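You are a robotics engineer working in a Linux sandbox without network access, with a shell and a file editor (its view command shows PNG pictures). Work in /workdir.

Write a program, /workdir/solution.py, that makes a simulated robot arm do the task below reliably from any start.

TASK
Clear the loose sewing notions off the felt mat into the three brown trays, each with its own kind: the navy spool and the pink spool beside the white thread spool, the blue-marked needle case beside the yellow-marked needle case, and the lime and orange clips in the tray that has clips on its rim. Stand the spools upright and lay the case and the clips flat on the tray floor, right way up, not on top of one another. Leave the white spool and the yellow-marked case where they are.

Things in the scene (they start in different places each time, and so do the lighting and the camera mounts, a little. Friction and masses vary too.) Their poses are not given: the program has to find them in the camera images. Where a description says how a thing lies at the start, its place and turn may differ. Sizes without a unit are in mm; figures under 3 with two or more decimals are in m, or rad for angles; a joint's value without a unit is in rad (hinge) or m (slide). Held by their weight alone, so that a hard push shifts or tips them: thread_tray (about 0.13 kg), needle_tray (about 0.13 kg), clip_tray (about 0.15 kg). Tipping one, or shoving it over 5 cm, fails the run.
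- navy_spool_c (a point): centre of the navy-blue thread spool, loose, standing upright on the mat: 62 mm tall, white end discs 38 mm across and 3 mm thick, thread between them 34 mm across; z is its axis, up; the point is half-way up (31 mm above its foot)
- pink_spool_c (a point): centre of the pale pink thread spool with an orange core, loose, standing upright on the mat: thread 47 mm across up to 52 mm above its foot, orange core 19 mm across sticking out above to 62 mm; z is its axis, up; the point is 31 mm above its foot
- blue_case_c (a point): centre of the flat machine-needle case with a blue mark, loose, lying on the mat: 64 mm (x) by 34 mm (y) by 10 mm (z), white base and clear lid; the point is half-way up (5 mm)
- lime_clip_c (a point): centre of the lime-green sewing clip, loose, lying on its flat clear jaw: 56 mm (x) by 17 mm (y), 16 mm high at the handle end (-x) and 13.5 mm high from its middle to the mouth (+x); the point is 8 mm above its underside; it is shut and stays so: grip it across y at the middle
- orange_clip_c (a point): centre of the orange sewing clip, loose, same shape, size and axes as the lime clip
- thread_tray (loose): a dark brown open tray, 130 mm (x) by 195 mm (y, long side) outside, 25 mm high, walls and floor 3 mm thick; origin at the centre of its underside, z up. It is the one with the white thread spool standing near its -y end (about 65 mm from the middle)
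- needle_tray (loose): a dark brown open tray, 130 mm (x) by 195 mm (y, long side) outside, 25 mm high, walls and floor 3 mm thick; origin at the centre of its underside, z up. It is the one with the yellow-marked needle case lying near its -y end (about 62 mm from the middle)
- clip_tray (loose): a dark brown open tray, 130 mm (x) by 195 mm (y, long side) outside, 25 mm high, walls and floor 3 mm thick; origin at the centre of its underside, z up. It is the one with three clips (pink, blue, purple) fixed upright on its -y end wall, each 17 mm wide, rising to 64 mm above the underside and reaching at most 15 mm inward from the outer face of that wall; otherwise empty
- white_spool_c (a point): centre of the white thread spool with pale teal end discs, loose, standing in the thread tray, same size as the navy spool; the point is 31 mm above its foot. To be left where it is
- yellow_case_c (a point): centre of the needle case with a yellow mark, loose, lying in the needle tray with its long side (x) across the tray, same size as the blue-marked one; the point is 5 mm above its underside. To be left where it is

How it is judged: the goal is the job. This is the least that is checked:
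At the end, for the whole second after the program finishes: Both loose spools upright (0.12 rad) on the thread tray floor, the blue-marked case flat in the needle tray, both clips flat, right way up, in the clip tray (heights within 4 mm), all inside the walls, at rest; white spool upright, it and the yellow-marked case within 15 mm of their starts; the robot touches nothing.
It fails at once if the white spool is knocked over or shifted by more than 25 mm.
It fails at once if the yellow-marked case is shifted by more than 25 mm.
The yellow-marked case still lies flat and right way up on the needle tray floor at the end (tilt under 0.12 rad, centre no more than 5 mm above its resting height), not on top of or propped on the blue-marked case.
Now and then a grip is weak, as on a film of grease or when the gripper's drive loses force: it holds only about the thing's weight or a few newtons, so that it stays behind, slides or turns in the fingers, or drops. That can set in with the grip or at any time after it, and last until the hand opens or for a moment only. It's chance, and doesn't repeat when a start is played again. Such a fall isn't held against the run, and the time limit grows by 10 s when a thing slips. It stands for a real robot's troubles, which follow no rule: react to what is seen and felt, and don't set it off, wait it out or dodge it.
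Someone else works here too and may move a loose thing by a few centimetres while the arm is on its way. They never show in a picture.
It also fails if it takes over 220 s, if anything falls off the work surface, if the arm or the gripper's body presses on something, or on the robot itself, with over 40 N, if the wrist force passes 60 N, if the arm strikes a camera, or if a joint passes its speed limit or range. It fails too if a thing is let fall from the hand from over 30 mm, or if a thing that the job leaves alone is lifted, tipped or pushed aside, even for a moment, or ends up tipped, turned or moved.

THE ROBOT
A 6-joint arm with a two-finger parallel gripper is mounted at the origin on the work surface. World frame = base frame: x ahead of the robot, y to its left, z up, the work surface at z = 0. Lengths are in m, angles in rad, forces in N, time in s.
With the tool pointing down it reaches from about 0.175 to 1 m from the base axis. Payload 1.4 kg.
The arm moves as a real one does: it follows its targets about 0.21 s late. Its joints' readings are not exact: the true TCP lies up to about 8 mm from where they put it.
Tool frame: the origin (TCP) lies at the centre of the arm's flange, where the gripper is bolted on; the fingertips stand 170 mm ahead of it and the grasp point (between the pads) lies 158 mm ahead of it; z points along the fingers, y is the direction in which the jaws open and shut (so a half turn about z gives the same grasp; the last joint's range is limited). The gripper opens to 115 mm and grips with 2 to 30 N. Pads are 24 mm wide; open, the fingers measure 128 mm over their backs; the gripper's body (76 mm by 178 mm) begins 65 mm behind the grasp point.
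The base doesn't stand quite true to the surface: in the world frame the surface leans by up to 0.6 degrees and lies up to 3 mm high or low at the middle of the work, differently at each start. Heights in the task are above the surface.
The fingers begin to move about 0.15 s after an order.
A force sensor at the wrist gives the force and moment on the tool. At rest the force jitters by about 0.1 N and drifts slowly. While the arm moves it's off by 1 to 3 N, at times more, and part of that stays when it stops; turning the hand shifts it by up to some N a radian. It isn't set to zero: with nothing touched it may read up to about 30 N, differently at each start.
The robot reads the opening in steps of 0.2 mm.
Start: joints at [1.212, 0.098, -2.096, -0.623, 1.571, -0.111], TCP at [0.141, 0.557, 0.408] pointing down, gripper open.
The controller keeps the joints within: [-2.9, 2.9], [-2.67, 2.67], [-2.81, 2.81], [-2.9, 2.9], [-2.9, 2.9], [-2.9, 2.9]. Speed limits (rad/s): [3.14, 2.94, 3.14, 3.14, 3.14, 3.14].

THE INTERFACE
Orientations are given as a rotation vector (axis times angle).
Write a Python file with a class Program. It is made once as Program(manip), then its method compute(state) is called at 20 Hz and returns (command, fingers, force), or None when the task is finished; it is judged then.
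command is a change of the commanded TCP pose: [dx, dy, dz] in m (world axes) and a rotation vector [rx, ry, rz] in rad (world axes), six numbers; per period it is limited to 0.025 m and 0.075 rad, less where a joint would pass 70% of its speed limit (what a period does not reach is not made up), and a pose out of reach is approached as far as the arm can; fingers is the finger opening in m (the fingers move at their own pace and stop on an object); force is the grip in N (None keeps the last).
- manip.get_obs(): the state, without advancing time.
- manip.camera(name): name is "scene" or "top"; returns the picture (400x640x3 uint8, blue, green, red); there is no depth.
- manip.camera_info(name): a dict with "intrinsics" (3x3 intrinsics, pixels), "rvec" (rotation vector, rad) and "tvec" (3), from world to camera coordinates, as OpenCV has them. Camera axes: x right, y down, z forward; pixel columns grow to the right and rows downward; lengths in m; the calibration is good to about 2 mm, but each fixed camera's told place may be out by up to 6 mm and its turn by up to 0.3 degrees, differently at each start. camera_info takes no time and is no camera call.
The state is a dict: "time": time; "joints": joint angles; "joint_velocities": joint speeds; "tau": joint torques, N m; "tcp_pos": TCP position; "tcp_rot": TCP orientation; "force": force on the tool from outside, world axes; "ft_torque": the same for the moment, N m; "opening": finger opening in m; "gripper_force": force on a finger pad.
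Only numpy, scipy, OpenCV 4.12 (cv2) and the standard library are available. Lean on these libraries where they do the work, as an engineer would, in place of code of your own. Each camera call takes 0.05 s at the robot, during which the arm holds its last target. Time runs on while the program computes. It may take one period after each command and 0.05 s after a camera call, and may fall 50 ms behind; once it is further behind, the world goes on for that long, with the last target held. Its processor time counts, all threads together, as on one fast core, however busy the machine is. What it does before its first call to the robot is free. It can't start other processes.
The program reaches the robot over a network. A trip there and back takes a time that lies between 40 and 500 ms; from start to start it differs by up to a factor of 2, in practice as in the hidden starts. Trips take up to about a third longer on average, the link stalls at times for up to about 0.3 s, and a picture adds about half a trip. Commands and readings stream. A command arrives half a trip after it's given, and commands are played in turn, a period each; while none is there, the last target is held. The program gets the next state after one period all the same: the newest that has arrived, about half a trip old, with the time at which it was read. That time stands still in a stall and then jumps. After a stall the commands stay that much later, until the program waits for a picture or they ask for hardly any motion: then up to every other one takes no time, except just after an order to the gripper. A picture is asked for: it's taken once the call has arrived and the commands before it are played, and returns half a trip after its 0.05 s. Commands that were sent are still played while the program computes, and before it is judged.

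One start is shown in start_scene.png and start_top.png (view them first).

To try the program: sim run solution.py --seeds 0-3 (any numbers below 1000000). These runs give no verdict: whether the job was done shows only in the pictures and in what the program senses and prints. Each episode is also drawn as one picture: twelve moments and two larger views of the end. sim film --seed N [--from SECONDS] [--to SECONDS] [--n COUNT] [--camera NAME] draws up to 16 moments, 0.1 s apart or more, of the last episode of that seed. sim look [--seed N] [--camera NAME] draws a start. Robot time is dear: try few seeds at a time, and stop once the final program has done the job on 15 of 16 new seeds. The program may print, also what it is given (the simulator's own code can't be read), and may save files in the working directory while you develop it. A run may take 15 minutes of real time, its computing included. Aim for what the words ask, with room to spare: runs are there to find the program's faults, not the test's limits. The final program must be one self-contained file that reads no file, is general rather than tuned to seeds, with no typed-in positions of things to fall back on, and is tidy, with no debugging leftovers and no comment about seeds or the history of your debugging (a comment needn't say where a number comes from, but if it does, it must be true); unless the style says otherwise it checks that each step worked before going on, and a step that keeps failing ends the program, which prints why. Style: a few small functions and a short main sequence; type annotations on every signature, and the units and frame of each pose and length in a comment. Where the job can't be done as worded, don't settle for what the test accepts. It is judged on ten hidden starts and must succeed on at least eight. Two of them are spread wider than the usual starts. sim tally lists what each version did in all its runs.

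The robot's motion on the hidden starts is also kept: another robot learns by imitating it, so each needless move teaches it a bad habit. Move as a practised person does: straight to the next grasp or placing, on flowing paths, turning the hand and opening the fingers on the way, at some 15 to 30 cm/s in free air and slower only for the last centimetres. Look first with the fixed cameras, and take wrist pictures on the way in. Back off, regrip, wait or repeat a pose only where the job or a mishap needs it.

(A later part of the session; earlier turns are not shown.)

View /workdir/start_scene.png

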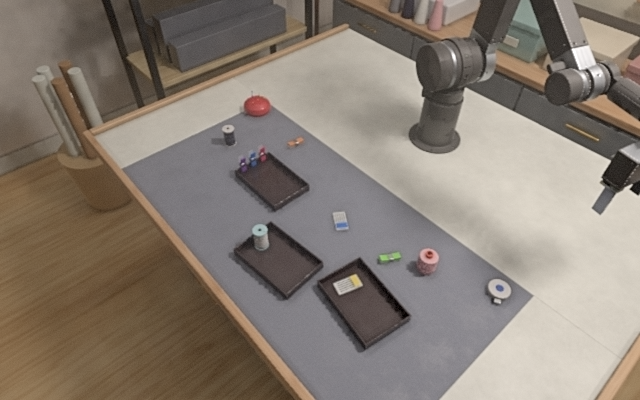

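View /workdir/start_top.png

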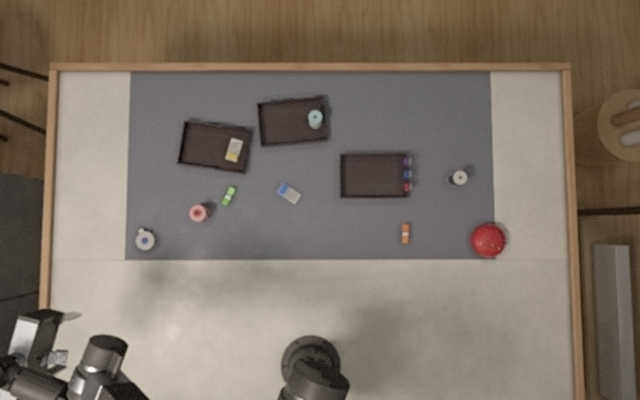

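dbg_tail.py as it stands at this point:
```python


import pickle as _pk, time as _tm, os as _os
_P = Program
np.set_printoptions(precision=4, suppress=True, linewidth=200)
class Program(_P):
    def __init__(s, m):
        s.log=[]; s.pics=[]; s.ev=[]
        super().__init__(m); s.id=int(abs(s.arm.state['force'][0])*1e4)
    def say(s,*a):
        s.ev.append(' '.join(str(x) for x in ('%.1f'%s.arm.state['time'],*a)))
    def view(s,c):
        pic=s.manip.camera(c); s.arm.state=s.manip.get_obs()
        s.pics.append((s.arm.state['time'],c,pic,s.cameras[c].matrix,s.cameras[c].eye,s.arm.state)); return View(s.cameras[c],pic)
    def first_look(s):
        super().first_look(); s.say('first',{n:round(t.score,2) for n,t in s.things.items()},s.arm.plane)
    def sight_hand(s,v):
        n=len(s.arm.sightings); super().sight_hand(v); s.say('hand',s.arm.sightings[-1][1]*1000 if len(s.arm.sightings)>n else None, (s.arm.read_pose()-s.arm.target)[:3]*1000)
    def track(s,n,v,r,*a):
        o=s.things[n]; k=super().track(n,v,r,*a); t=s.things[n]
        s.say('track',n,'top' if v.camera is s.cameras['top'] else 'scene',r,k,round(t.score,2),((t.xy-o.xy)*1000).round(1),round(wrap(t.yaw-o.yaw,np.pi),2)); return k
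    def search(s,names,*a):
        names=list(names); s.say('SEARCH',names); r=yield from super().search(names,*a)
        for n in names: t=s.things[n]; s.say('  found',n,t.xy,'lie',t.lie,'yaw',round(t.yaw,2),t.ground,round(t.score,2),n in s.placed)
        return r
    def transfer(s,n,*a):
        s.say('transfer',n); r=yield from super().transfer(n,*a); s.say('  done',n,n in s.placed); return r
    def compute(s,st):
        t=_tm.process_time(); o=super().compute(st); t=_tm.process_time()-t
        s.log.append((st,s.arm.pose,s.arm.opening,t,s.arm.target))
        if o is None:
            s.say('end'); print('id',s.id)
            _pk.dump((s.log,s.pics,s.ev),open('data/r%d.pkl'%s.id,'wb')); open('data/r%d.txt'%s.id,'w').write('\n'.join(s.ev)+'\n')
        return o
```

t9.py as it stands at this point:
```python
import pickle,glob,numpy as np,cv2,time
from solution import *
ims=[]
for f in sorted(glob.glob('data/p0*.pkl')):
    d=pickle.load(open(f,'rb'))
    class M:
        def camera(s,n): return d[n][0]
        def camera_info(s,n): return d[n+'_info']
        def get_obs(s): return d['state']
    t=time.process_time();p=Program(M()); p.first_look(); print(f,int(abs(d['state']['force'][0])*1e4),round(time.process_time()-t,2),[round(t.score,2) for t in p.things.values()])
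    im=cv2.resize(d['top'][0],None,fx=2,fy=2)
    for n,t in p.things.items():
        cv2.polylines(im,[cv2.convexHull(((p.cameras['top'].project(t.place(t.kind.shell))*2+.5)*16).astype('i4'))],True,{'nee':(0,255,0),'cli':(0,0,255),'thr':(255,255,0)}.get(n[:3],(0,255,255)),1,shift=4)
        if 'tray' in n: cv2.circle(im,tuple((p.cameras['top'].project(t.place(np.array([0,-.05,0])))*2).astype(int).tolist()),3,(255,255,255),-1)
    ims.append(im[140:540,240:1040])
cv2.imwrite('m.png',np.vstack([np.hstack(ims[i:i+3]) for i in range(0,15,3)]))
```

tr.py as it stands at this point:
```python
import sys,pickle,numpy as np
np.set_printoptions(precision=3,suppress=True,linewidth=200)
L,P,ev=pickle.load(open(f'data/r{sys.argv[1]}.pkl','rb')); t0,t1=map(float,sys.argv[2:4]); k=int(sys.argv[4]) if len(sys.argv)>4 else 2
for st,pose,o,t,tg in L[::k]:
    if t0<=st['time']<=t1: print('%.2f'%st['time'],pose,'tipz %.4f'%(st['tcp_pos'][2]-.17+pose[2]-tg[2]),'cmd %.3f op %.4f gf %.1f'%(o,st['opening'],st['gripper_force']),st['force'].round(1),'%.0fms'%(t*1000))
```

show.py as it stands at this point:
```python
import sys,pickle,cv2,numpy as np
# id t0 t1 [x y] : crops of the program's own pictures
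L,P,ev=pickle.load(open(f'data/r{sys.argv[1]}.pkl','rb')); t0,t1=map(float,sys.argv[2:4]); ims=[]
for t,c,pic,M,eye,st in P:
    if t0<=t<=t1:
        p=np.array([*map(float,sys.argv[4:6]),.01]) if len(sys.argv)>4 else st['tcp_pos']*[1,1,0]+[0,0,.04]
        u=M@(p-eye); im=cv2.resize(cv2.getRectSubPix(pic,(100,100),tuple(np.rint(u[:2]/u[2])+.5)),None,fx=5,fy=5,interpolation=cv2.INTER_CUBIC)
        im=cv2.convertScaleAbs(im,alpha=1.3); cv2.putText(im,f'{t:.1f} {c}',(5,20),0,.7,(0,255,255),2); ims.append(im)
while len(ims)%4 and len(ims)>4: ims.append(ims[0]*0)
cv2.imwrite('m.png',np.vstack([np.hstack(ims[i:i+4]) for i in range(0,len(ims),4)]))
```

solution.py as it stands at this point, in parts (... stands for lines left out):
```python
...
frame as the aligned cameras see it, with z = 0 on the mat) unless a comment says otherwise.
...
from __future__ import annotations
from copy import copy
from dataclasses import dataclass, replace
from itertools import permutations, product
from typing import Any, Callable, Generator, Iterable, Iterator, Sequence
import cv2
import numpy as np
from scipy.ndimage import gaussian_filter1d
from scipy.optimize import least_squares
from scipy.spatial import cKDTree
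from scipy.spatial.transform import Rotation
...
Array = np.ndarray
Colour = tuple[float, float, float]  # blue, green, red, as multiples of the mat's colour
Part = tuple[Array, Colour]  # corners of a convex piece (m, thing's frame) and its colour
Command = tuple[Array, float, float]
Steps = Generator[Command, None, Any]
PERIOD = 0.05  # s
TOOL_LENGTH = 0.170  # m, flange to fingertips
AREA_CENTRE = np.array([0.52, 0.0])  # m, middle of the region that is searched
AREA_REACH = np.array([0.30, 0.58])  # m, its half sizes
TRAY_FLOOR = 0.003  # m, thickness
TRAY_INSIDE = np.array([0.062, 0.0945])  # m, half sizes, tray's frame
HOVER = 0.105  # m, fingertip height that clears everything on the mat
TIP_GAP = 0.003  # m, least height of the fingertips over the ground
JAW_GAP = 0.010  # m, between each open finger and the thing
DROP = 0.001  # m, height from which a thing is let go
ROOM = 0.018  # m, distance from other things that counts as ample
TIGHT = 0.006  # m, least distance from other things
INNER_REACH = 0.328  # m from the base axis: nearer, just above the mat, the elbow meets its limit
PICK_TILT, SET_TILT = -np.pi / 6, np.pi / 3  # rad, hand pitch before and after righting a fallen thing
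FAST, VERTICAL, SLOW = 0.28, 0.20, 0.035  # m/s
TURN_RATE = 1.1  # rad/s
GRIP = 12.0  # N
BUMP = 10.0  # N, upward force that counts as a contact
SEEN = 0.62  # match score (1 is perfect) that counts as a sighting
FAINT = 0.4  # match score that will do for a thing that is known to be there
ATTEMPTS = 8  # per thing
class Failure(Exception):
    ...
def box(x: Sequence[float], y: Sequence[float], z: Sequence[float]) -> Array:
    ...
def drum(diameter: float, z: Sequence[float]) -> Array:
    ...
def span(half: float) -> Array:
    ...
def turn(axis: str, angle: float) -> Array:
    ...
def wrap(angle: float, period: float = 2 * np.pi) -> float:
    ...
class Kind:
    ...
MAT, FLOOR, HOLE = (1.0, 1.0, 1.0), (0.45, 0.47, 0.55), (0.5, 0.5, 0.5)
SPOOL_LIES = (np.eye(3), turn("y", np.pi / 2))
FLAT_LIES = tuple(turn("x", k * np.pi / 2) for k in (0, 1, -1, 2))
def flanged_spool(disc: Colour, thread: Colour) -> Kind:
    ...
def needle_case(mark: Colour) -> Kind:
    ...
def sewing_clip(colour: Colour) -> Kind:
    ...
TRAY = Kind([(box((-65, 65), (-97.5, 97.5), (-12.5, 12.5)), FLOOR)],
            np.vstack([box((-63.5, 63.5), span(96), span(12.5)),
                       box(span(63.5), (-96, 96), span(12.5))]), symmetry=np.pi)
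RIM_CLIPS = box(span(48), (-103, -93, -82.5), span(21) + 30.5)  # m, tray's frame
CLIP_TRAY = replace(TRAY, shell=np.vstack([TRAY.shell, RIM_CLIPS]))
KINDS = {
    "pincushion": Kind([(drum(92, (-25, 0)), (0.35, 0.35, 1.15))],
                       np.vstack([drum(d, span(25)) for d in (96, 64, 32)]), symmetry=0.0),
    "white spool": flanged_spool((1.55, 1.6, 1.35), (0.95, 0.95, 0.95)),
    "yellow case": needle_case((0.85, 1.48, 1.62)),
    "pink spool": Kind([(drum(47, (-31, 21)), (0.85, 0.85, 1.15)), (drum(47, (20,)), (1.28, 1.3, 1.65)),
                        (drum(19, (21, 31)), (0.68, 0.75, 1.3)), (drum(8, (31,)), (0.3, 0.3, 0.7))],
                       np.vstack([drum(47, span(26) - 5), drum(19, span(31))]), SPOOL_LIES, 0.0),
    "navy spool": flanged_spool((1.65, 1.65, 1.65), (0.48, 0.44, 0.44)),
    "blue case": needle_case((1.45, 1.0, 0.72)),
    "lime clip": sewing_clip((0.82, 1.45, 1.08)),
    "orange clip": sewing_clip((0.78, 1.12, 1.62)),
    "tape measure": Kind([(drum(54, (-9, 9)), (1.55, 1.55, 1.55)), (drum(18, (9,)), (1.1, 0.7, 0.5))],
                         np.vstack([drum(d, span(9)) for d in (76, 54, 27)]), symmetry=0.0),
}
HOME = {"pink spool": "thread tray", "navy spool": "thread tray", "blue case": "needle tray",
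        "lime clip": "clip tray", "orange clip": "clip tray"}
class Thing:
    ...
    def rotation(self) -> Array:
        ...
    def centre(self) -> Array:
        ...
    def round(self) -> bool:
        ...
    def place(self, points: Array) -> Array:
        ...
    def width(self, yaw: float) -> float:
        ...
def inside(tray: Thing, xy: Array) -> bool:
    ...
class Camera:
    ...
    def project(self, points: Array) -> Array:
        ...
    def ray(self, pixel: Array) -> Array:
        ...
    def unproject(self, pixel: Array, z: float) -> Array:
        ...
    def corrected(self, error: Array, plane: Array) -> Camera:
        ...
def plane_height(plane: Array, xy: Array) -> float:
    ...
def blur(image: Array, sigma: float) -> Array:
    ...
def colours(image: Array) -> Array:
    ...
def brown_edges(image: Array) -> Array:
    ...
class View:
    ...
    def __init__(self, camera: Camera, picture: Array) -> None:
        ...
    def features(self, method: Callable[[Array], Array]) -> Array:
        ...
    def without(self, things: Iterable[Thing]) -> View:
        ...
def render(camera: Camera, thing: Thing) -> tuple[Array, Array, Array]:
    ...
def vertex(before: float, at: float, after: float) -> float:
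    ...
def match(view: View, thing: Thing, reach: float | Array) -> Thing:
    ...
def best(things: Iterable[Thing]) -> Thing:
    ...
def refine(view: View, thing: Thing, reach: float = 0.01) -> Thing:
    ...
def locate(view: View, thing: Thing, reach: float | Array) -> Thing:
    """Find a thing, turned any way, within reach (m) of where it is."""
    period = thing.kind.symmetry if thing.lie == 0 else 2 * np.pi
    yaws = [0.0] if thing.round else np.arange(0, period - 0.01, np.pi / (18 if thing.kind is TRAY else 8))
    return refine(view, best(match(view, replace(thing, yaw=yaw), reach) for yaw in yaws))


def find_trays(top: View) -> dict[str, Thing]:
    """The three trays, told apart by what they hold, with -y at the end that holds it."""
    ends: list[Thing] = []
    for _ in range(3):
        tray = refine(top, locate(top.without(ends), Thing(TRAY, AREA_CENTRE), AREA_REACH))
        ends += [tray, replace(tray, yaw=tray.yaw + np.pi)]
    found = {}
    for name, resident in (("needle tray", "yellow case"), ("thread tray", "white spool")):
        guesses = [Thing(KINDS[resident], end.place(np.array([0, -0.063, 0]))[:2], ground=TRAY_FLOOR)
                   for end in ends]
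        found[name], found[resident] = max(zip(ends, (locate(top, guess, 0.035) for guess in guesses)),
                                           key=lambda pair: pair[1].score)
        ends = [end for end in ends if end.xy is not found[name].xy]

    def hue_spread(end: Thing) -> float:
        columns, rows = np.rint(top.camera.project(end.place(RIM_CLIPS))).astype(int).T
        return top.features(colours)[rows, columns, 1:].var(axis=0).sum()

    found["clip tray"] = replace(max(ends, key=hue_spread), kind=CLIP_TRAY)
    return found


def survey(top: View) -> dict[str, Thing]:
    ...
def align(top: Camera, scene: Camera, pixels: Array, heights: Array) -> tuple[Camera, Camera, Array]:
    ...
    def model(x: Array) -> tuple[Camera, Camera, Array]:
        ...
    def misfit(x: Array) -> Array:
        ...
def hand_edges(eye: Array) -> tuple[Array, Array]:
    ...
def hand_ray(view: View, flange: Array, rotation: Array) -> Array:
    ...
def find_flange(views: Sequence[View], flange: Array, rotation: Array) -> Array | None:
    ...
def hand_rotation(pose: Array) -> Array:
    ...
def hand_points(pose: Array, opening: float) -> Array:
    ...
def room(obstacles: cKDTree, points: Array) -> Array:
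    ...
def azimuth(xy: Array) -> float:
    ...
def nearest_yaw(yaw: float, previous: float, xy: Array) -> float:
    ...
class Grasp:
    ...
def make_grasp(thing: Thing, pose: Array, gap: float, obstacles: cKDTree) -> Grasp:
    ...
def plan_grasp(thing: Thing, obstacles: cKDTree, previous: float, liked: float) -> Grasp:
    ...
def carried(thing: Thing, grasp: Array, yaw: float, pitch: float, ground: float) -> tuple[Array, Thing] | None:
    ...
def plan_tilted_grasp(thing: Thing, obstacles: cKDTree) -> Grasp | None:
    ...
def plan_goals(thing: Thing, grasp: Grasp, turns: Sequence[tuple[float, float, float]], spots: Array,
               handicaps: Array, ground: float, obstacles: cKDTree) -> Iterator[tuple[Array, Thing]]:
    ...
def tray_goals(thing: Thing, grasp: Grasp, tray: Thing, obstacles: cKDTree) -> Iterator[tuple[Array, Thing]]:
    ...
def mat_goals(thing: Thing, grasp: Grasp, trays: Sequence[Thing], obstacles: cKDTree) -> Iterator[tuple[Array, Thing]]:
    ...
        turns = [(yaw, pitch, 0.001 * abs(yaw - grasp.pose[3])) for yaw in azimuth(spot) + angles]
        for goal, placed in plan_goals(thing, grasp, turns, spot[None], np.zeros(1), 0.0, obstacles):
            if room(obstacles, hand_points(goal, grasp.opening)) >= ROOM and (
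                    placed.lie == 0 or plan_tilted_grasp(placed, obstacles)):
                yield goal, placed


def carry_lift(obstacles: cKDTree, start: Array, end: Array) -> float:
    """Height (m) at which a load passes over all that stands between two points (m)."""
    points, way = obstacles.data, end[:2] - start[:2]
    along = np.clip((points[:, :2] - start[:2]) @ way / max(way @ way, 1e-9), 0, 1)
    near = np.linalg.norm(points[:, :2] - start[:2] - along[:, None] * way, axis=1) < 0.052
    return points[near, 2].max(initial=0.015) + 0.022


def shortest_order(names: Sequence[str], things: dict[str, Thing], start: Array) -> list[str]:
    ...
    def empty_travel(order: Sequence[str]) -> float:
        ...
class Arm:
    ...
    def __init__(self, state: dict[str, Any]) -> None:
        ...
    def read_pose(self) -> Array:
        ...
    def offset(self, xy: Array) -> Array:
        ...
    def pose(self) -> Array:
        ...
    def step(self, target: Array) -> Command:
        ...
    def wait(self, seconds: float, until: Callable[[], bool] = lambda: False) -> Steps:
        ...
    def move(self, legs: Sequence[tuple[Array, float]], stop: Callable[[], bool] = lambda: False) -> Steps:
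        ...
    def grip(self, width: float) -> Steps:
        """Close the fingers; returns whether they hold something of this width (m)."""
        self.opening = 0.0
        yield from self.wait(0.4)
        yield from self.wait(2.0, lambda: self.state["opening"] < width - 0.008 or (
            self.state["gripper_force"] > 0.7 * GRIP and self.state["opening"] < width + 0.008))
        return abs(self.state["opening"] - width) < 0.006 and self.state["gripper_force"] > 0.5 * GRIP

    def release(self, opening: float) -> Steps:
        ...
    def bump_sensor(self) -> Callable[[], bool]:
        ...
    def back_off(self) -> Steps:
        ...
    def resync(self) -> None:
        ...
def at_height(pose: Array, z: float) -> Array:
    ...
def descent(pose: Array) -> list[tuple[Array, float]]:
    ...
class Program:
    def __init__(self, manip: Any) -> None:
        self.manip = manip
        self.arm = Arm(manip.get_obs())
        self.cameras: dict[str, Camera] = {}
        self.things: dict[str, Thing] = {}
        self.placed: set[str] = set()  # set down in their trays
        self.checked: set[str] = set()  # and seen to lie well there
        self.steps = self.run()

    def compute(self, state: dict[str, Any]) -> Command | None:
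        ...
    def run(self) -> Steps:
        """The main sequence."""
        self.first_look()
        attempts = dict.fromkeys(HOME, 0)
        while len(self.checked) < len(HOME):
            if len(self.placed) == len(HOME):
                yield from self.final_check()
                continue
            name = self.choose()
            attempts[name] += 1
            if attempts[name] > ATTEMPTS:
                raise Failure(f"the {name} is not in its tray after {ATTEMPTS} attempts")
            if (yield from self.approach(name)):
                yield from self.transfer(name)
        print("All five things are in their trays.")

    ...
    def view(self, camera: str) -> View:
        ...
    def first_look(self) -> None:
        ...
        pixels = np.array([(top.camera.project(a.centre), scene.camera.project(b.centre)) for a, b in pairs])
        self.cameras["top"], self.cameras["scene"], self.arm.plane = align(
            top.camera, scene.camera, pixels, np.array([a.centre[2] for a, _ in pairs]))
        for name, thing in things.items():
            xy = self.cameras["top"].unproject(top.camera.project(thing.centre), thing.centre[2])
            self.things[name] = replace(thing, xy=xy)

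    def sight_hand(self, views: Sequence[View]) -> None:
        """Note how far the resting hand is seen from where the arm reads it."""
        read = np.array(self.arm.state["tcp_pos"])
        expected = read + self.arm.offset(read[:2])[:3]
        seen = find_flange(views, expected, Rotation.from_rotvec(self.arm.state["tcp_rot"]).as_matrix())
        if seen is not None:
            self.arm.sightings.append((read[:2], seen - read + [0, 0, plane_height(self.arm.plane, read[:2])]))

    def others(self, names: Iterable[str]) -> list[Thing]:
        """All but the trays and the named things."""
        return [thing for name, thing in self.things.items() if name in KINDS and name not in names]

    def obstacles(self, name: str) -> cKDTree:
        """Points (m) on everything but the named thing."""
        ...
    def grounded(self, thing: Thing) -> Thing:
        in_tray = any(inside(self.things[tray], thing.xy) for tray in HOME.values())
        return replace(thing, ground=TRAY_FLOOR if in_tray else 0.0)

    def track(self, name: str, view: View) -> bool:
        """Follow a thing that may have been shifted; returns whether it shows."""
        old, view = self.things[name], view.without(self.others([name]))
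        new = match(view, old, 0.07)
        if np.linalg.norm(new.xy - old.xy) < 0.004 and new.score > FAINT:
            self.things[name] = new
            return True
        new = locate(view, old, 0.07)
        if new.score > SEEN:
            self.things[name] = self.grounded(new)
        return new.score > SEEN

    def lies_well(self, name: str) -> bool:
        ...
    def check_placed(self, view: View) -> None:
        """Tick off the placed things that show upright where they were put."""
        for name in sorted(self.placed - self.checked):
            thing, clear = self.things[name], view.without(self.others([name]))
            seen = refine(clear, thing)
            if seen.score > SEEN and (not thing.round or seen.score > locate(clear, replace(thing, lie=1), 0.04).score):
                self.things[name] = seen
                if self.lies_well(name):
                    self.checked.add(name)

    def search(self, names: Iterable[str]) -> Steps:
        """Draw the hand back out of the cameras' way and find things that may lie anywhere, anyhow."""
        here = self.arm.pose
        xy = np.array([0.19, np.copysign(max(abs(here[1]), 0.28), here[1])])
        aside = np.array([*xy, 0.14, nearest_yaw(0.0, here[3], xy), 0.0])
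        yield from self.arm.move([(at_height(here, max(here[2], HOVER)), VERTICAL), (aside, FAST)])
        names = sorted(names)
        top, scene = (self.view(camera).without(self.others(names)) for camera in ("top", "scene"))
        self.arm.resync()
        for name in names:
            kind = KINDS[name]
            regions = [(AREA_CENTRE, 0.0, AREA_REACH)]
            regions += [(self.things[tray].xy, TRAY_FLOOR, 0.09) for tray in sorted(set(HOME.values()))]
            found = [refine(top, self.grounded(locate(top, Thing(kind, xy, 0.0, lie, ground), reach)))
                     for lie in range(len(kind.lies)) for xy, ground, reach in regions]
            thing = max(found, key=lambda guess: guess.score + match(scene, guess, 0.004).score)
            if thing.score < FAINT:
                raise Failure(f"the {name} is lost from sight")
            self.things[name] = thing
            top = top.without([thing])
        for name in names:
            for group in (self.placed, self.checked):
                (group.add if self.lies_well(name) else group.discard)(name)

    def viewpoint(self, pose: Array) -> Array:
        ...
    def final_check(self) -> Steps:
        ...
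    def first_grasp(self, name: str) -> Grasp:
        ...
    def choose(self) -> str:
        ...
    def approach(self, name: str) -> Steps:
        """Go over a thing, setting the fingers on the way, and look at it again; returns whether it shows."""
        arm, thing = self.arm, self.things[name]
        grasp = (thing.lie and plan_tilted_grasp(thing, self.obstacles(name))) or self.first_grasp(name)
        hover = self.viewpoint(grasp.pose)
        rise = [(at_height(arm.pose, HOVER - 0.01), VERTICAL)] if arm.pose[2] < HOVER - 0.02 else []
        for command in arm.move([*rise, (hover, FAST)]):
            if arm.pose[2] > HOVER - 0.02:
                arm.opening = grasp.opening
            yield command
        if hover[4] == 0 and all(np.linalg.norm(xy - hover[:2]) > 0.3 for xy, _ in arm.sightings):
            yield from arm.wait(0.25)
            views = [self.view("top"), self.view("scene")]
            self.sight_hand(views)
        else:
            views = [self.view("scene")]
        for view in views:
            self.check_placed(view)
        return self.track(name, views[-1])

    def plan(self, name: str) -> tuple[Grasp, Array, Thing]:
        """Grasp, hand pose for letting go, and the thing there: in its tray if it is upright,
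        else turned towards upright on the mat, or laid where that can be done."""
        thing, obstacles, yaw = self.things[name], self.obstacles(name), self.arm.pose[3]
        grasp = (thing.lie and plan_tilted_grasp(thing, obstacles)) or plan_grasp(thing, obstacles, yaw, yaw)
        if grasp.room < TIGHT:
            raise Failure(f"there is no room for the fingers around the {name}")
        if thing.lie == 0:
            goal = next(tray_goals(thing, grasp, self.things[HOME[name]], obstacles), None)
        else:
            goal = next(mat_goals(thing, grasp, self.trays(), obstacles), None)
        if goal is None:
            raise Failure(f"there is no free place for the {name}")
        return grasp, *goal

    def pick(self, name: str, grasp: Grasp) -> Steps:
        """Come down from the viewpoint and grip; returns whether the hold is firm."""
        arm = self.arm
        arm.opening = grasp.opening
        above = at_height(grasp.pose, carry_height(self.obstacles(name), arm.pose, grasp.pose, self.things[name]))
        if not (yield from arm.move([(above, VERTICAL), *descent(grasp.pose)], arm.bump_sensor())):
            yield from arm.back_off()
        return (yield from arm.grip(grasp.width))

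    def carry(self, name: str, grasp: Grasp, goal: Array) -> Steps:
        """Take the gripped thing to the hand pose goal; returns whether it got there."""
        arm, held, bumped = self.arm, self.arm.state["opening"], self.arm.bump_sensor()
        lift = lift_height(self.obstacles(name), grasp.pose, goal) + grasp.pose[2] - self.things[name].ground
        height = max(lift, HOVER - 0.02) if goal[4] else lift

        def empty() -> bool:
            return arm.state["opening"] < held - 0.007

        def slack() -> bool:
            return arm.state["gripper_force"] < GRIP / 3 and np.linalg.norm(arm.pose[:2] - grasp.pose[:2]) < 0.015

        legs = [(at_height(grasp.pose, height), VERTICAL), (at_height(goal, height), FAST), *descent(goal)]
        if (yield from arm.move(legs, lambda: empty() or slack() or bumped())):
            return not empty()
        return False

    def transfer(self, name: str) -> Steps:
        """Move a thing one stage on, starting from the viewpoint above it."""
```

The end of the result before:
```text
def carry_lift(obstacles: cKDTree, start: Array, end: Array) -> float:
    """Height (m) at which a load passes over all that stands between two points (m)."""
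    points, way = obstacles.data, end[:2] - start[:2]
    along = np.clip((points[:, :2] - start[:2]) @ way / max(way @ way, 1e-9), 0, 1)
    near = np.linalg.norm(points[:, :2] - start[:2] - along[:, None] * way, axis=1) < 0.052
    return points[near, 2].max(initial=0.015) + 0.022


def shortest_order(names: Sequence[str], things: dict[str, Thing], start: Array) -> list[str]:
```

```bash
cd /workdir; python3 - <<'E'
s=open('solution.py').read()
def rep(a,b):
    global s
    assert s.count(a)==1,(s.count(a),a); s=s.replace(a,b)
def between(a,b,new):
    global s
    i=s.index(a); j=s.index(b,i) if b else len(s); s=s[:i]+new+s[j:]
rep("def carry_lift(","def lift_height(")
between("    def pick(self",None,'''    def pick(self, name: str, grasp: Grasp) -> Steps:
        """Come down from the viewpoint and grip; returns whether the hold is firm."""
        arm, thing = self.arm, self.things[name]
        arm.opening = grasp.opening
        height = max(lift_height(self.obstacles(name), arm.pose, grasp.pose), 2 * thing.centre[2] + 0.025, 0.06)
        if not (yield from arm.move([(at_height(grasp.pose, height), VERTICAL), *descent(grasp.pose)],
                                    arm.bump_sensor())):
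            yield from arm.back_off()
        if (yield from arm.grip(grasp.width)):
            return True
        if abs(arm.state["opening"] - grasp.width) > 0.004:
            return False
        print(f"The grip on the {name} is weak; taking hold again.")
        yield from arm.release(grasp.opening)
        yield from arm.wait(1.0, lambda: arm.state["opening"] > grasp.width + 0.005)
        return (yield from arm.grip(grasp.width))

    def carry(self, name: str, grasp: Grasp, goal: Array) -> Steps:
        """Take the gripped thing to the hand pose goal; returns whether it stayed in the fingers."""
        arm = self.arm
        lift = lift_height(self.obstacles(name), grasp.pose, goal) + grasp.pose[2] - self.things[name].ground
        height = max(lift, HOVER - 0.02) if goal[4] else lift
        legs = [(at_height(grasp.pose, height), VERTICAL), (at_height(goal, height), FAST), *descent(goal)]
        return (yield from arm.move(legs, lambda: arm.state["opening"] < 0.6 * grasp.width))

    def transfer(self, name: str) -> Steps:
        """Move a thing one stage on, starting from the viewpoint above it."""
        arm = self.arm
        grasp, goal, placed = self.plan(name)
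        if not (yield from self.pick(name, grasp)):
            print(f"No hold on the {name}.")
            yield from arm.release(grasp.opening)
            yield from self.search([name])
        elif not (yield from self.carry(name, grasp, goal)):
            print(f"The {name} slipped out of the fingers.")
            left_behind = np.linalg.norm(arm.read_pose()[:2] - grasp.pose[:2]) < 0.04
            if not left_behind:
                self.checked.clear()
                yield from self.search([name])
        else:
            yield from arm.release(grasp.opening)
            self.things[name] = placed
            if self.lies_well(name):
                self.placed.add(name)
''')
rep("        yield from self.wait(2.0, lambda","        yield from self.wait(1.1, lambda")
between("        attempts = dict.fromkeys","        print(\"All five",'''        while len(self.checked) < len(HOME):
            if len(self.placed) == len(HOME):
                yield from self.final_check()
                continue
            name = self.choose()
            self.attempts[name] += 1
            if self.attempts[name] > ATTEMPTS:
                raise Failure(f"the {name} is not in its tray after {ATTEMPTS} attempts")
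            if (yield from self.approach(name)):
                yield from self.transfer(name)
''')
rep("        self.steps = self.run()","        self.attempts = dict.fromkeys(HOME, 0)\n        self.searched: set[str] = set()  # found by the last search and not touched since\n        self.steps = self.run()")
between("        if hover[4] == 0 and all(","    def plan(self",'''        return (yield from self.look(name))

    def look(self, name: str) -> Steps:
        """From the viewpoint, make sure of the hand's place, the thing and what is in its tray."""
        arm, views = self.arm, {}
        if arm.pose[4] == 0 and all(np.linalg.norm(xy - arm.pose[:2]) > 0.3 for xy, _ in arm.sightings):
            views = yield from self.sight_hand()
        neighbours = {other for other in self.placed if HOME[other] == HOME[name]}
        for camera in ("scene", "top"):
            if camera not in views and (camera == "scene" or neighbours - self.checked):
                views[camera] = self.view(camera)
            if camera in views:
                self.check_placed(views[camera])
        doubtful = neighbours - self.checked
        if not self.track(name, views["scene"]) and name not in self.searched:
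            doubtful.add(name)
        self.searched.discard(name)
        if doubtful:
            yield from self.search(doubtful)
        return not doubtful

''')
between("    def sight_hand(self","    def others(",'''    def sight_hand(self) -> Steps:
        """Note how far the hand is seen from where the arm reads it; returns the views used."""
        arm = self.arm
        for _ in range(4):
            yield from arm.wait(0.25)
            views = {camera: self.view(camera) for camera in ("top", "scene")}
            arm.resync()
            read, rotation = np.array(arm.state["tcp_pos"]), Rotation.from_rotvec(arm.state["tcp_rot"]).as_matrix()
            seen = find_flange(list(views.values()), read + arm.offset(read[:2])[:3], rotation)
            if seen is not None:
                arm.sightings.append((read[:2], seen - read + [0, 0, plane_height(arm.plane, read[:2])]))
            if arm.sightings:
                return views
            yield from arm.move([(arm.pose - [0, 0, 0, np.copysign(0.5, arm.pose[3] - azimuth(arm.pose)), 0], FAST)])
        raise Failure("the cameras do not agree on where the hand is")

    def trays(self) -> list[Thing]:
        return [thing for name, thing in self.things.items() if name not in KINDS]

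''')
rep("any(inside(self.things[tray], thing.xy) for tray in HOME.values())","any(inside(tray, thing.xy) for tray in self.trays())")
rep("[(self.things[tray].xy, TRAY_FLOOR, 0.09) for tray in sorted(set(HOME.values()))]","[(tray.xy, TRAY_FLOOR, 0.09) for tray in self.trays()]")
rep("        for name in names:\n            for group","        self.searched = set(names)\n        for name in names:\n            for group")
rep('''        new = locate(view, old, 0.07)
        if new.score > SEEN:
            self.things[name] = self.grounded(new)
        return new.score > SEEN
''','''        new = locate(view, old, 0.07)
        if new.score < SEEN or has_fallen(view, new):
            return False
        self.things[name] = self.grounded(new)
        return True
''')
rep("(not thing.round or seen.score > locate(clear, replace(thing, lie=1), 0.04).score)","not has_fallen(clear, seen)")
rep("def find_trays(",'''def has_fallen(view: View, thing: Thing) -> bool:
    """Whether a spool taken to be upright fits the picture better lying down."""
    return thing.round and locate(view, replace(thing, lie=1), 0.04).score > thing.score


def find_trays(''')
open('solution.py','w').write(s)
E
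cat > dbg_tail.py <<'E'


import pickle as _pk, time as _tm, os as _os
_P = Program
np.set_printoptions(precision=4, suppress=True, linewidth=200)
class Program(_P):
    def __init__(s, m):
        super().__init__(m); s.id=int(abs(s.arm.state['force'][0])*1e4); print('id',s.id)
        s.ft=open('data/r%d.txt'%s.id,'w',buffering=1); s.fb=open('data/s%d.pkl'%s.id,'wb',buffering=0)
    def say(s,*a): print('%.1f'%s.arm.state['time'],*a,file=s.ft)
    def dump(s,*a): s.fb.write(_pk.dumps(a))
    def view(s,c):
        pic=s.manip.camera(c); s.arm.state=s.manip.get_obs()
        s.dump('pic',s.arm.state['time'],c,pic,s.cameras[c].matrix,s.cameras[c].eye,s.arm.state,{n:(t.xy,t.yaw,t.lie,t.ground) for n,t in s.things.items()}); return View(s.cameras[c],pic)
    def first_look(s):
        super().first_look(); s.say('first',{n[:6]:round(t.score,2) for n,t in s.things.items()},s.arm.plane)
    def sight_hand(s):
        n=len(s.arm.sightings); r=yield from super().sight_hand(); s.say('hand',(s.arm.sightings[-1][1]*1000).round(1) if len(s.arm.sightings)>n else None, ((s.arm.read_pose()-s.arm.target)[:3]*1000).round(1)); return r
    def track(s,n,v):
        o=s.things[n]; k=super().track(n,v); t=s.things[n]
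        s.say('track',n,k,round(t.score,2),((t.xy-o.xy)*1000).round(1),round(wrap(t.yaw-o.yaw,np.pi),2)); return k
    def check_placed(s,v):
        N=s.placed-s.checked; o=dict(s.things); super().check_placed(v)
        for n in N: s.say('  check',n,'top' if v.camera is s.cameras['top'] else 'scene',n in s.checked,round(s.things[n].score,2),((s.things[n].xy-o[n].xy)*1000).round(1))
    def search(s,names):
        names=list(names); s.say('SEARCH',names); r=yield from super().search(names)
        for n in names: t=s.things[n]; s.say('  found',n,t.xy,'lie',t.lie,'yaw',round(t.yaw,2),t.ground,round(t.score,2),n in s.placed)
        return r
    def plan(s,n):
        g,goal,p=r=super().plan(n); T=s.things[HOME[n]]
        s.say('plan',n,g.pose.round(3),'room %.0f'%(g.room*1000),'->',goal.round(3),'tray',((p.xy-T.xy)@T.rotation[:2,:2]*1000).round(),'lie',p.lie); return r
    def pick(s,n,g):
        r=yield from super().pick(n,g); s.say('  pick',r,'op %.1f/%.1f gf %.1f'%(s.arm.state['opening']*1000,g.width*1000,s.arm.state['gripper_force'])); return r
    def carry(s,*a):
        r=yield from super().carry(*a); s.say('  carry',r); return r
    def compute(s,st):
        t=_tm.process_time(); o=super().compute(st); t=_tm.process_time()-t
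        s.dump('log',st,s.arm.pose,s.arm.opening,t,s.arm.target)
        if o is None: s.say('end')
        return o
E
cat > ld.py <<'E'
import pickle
def load(i):
    L,P=[],[]
    with open(f'data/s{i}.pkl','rb') as f:
        while True:
            try: r=pickle.load(f)
            except Exception: return L,P
            (L if r[0]=='log' else P).append(r[1:])
E
sed -i "s/^L,P,ev=pickle.load(open(f'data\/r{sys.argv\[1\]}.pkl','rb'))/from ld import load; L,P=load(sys.argv[1])/; s/for t,c,pic,M,eye,st in P/for t,c,pic,M,eye,st,_ in P/" show.py tr.py
python3 t9.py; cat > t10.py <<'E'
import pickle,cProfile,pstats,time
from solution import *
np.set_printoptions(precision=3,suppress=True,linewidth=200)
import glob
for f in sorted(glob.glob('data/p0*.pkl'))[:16]:
    d=pickle.load(open(f,'rb'))
    class M:
        def camera(s,n): return d[n][0]
        def camera_info(s,n): return d[n+'_info']
        def get_obs(s): return d['state']
    p=Program(M())
    if f.endswith('000.pkl'):
        pr=cProfile.Profile(); pr.runcall(p.first_look); pstats.Stats(pr).sort_stats('tottime').print_stats(5)
    else: p.first_look()
    out=[]
    for _ in range(5):
        n=p.choose(); p.arm.target=p.viewpoint(p.first_grasp(n).pose); t=time.process_time(); g,goal,pl=p.plan(n); t=time.process_time()-t
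        p.things[n]=pl; p.placed.add(n); T=p.things[HOME[n]]; p.arm.target=goal
        out.append(f"{n[:4]} r{g.room*1000:.0f} {((pl.xy-T.xy)@T.rotation[:2,:2]*1000).round()} {room(p.obstacles(n),pl.place(pl.kind.shell))*1000:.0f} {goal[3]-g.pose[3]:.1f} {t*1000:.0f}ms")
    print(' | '.join(out))
E
python3 t10.py
```

View /workdir/m.png

```text
data/p000.pkl 55717 1.93 [0.96, 0.96, 0.94, 0.94, 0.79, 0.95, 0.93, 0.85, 0.93, 0.86, 0.78, 0.49]
data/p001.pkl 16006 1.88 [0.92, 0.96, 0.93, 0.93, 0.8, 0.96, 0.92, 0.89, 0.94, 0.89, 0.92, 0.76]
data/p002.pkl 24595 1.8 [0.96, 0.97, 0.95, 0.92, 0.83, 0.95, 0.93, 0.89, 0.95, 0.8, 0.82]
data/p003.pkl 4164 1.93 [0.95, 0.96, 0.87, 0.9, 0.8, 0.95, 0.91, 0.86, 0.91, 0.83, 0.7, 0.57]
data/p004.pkl 125927 2.29 [0.93, 0.93, 0.87, 0.87, 0.86, 0.95, 0.91, 0.9, 0.93, 0.89, 0.83, 0.72]
data/p005.pkl 50582 2.72 [0.96, 0.97, 0.92, 0.94, 0.8, 0.95, 0.92, 0.87, 0.89, 0.74, 0.88, 0.63]
data/p006.pkl 2173 2.67 [0.98, 0.92, 0.9, 0.84, 0.84, 0.91, 0.93, 0.85, 0.93, 0.81, 0.82, 0.67]
data/p007.pkl 56030 1.97 [0.86, 0.96, 0.87, 0.96, 0.77, 0.87, 0.95, 0.95, 0.94, 0.86, 0.94, 0.68]
data/p008.pkl 55803 1.82 [0.94, 0.98, 0.91, 0.93, 0.81, 0.94, 0.91, 0.85, 0.94, 0.84, 0.9, 0.58]
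data/p009.pkl 29971 2.6 [0.96, 0.93, 0.94, 0.91, 0.8, 0.95, 0.93, 0.85, 0.93, 0.82, 0.94, 0.66]
data/p010.pkl 83740 2.59 [0.96, 0.95, 0.87, 0.84, 0.81, 0.94, 0.95, 0.87, 0.95, 0.87, 0.93, 0.75]
data/p011.pkl 43778 2.67 [0.91, 0.86, 0.92, 0.85, 0.78, 0.91, 0.93, 0.88, 0.8, 0.86, 0.9, 0.8]
data/p012.pkl 35958 2.6 [0.92, 0.96, 0.88, 0.97, 0.81, 0.94, 0.93, 0.87, 0.87, 0.9, 0.92, 0.8]
data/p013.pkl 26884 2.27 [0.91, 0.98, 0.84, 0.8, 0.77, 0.9, 0.79, 0.92, 0.84, 0.89, 0.94, 0.49]
data/p014.pkl 69182 1.99 [0.92, 0.9, 0.91, 0.86, 0.77, 0.94, 0.91, 0.87, 0.94, 0.72, 0.91, 0.74]
data/p015.pkl 24545 2.24 [0.85, 0.93, 0.82, 0.61, 0.74, 0.85, 0.9, 0.91, 0.94, 0.85, 0.85, 0.76]
         166479 function calls (165904 primitive calls) in 2.185 seconds

   Ordered by: internal time
   List reduced from 310 to 5 due to restriction <5>

   ncalls  tottime  percall  cumtime  percall filename:lineno(function)
     1092    1.215    0.001    1.215    0.001 {matchTemplate}
      364    0.196    0.001    2.078    0.006 /workdir/solution.py:285(match)
      364    0.128    0.000    0.318    0.001 /workdir/solution.py:263(render)
     1929    0.068    0.000    0.068    0.000 {GaussianBlur}
     5374    0.058    0.000    0.058    0.000 {method 'reduce' of 'numpy.ufunc' objects}


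blue r18 [-0.  5.] 18 -2.1 31ms | navy r18 [-0. -5.] 18 0.3 23ms | oran r18 [  0. -40.] 18 -0.8 22ms | lime r18 [ 0. 10.] 18 -1.4 25ms | pink r18 [ 0. 55.] 18 0.3 26ms
lime r18 [  0. -40.] 18 -2.3 21ms | oran r18 [ 0. 10.] 18 -0.2 23ms | pink r18 [-0. -5.] 18 0.5 29ms | blue r18 [0. 5.] 18 -1.0 29ms | navy r18 [-0. 55.] 18 0.9 28ms
oran r18 [ -0. -40.] 18 -0.8 24ms | lime r18 [-0. 10.] 18 0.1 26ms | blue r18 [-0. 10.] 18 -0.3 28ms | navy r18 [-0. -5.] 18 0.3 28ms | pink r18 [-0. 55.] 18 0.6 34ms
oran r18 [  0. -40.] 18 -0.5 25ms | blue r18 [0. 5.] 18 -0.5 31ms | lime r18 [-0. 10.] 18 1.2 20ms | navy r18 [ 0. -5.] 18 0.4 28ms | pink r18 [-0. 55.] 18 0.3 24ms
lime r18 [ -0. -40.] 18 0.2 16ms | blue r18 [0. 0.] 18 -0.9 23ms | oran r18 [-0. 10.] 18 -1.5 16ms | navy r18 [0. 0.] 18 0.4 16ms | pink r18 [ 0. 55.] 13 0.4 17ms
blue r18 [ 0. 15.] 18 -1.9 31ms | lime r18 [ -0. -40.] 18 0.8 26ms | oran r18 [ 0. 10.] 18 1.4 22ms | navy r18 [0. 0.] 18 0.3 29ms | pink r18 [-0. 55.] 13 0.5 27ms
pink r18 [0. 0.] 18 1.2 24ms | navy r18 [ 0. 60.] 17 0.6 25ms | oran r18 [  0. -40.] 18 -1.8 25ms | blue r18 [0. 5.] 18 0.6 27ms | lime r18 [-0. 10.] 18 1.3 16ms
lime r18 [ -0. -40.] 18 -0.4 23ms | pink r18 [0. 0.] 18 0.5 26ms | navy r18 [ 0. 60.] 17 0.6 23ms | oran r18 [ 0. 10.] 18 -1.6 22ms | blue r18 [0. 5.] 18 -1.2 33ms
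pink r18 [0. 0.] 18 0.9 16ms | oran r18 [ -0. -40.] 18 -1.4 12ms | lime r18 [-0. 10.] 18 -1.3 13ms | blue r18 [-0. 10.] 18 1.6 21ms | navy r18 [-0. 60.] 17 0.8 15ms
pink r18 [0. 0.] 18 0.8 17ms | blue r18 [-0. 10.] 18 -1.6 18ms | oran r18 [ -0. -40.] 18 -0.2 16ms | lime r18 [-0. 10.] 18 -1.2 14ms | navy r18 [-0. 60.] 17 0.3 16ms
blue r18 [-0. 10.] 18 -1.9 33ms | pink r18 [ 0. -5.] 18 0.5 29ms | navy r18 [-0. 55.] 18 0.2 26ms | oran r18 [  0. -40.] 18 -0.7 21ms | lime r18 [-0. 10.] 18 -0.6 23ms
pink r18 [-0. -5.] 18 0.7 25ms | navy r18 [ 0. 55.] 18 0.5 30ms | oran r18 [  0. -40.] 18 -1.7 27ms | lime r18 [-0. 10.] 18 1.0 21ms | blue r18 [0. 0.] 18 -0.1 30ms
navy r18 [ 0. -5.] 18 0.8 29ms | blue r18 [-0.  5.] 18 -1.4 37ms | oran r18 [  0. -40.] 18 -0.2 23ms | lime r18 [-0. 10.] 18 -1.5 24ms | pink r18 [-0. 55.] 18 0.4 28ms
pink r18 [-0.  5.] 18 1.0 28ms | blue r18 [ 0. 10.] 18 -2.8 33ms | lime r18 [ -0. -40.] 18 1.5 23ms | oran r18 [ 0. 10.] 18 -0.6 24ms | navy r18 [-15.  60.] 15 0.5 27ms
blue r18 [0. 0.] 18 -1.2 22ms | oran r18 [  0. -40.] 18 0.3 16ms | lime r18 [-0. 10.] 18 1.5 15ms | pink r18 [ 0. -5.] 18 0.6 16ms | navy r18 [-0. 55.] 18 0.6 15ms
blue r18 [-0.  5.] 18 -2.2 20ms | pink r18 [  0. -10.] 18 0.5 15ms | navy r18 [ 0. 55.] 18 0.3 16ms | lime r18 [ -0. -40.] 18 -1.9 15ms | oran r18 [-0. 10.] 18 0.6 15ms
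```

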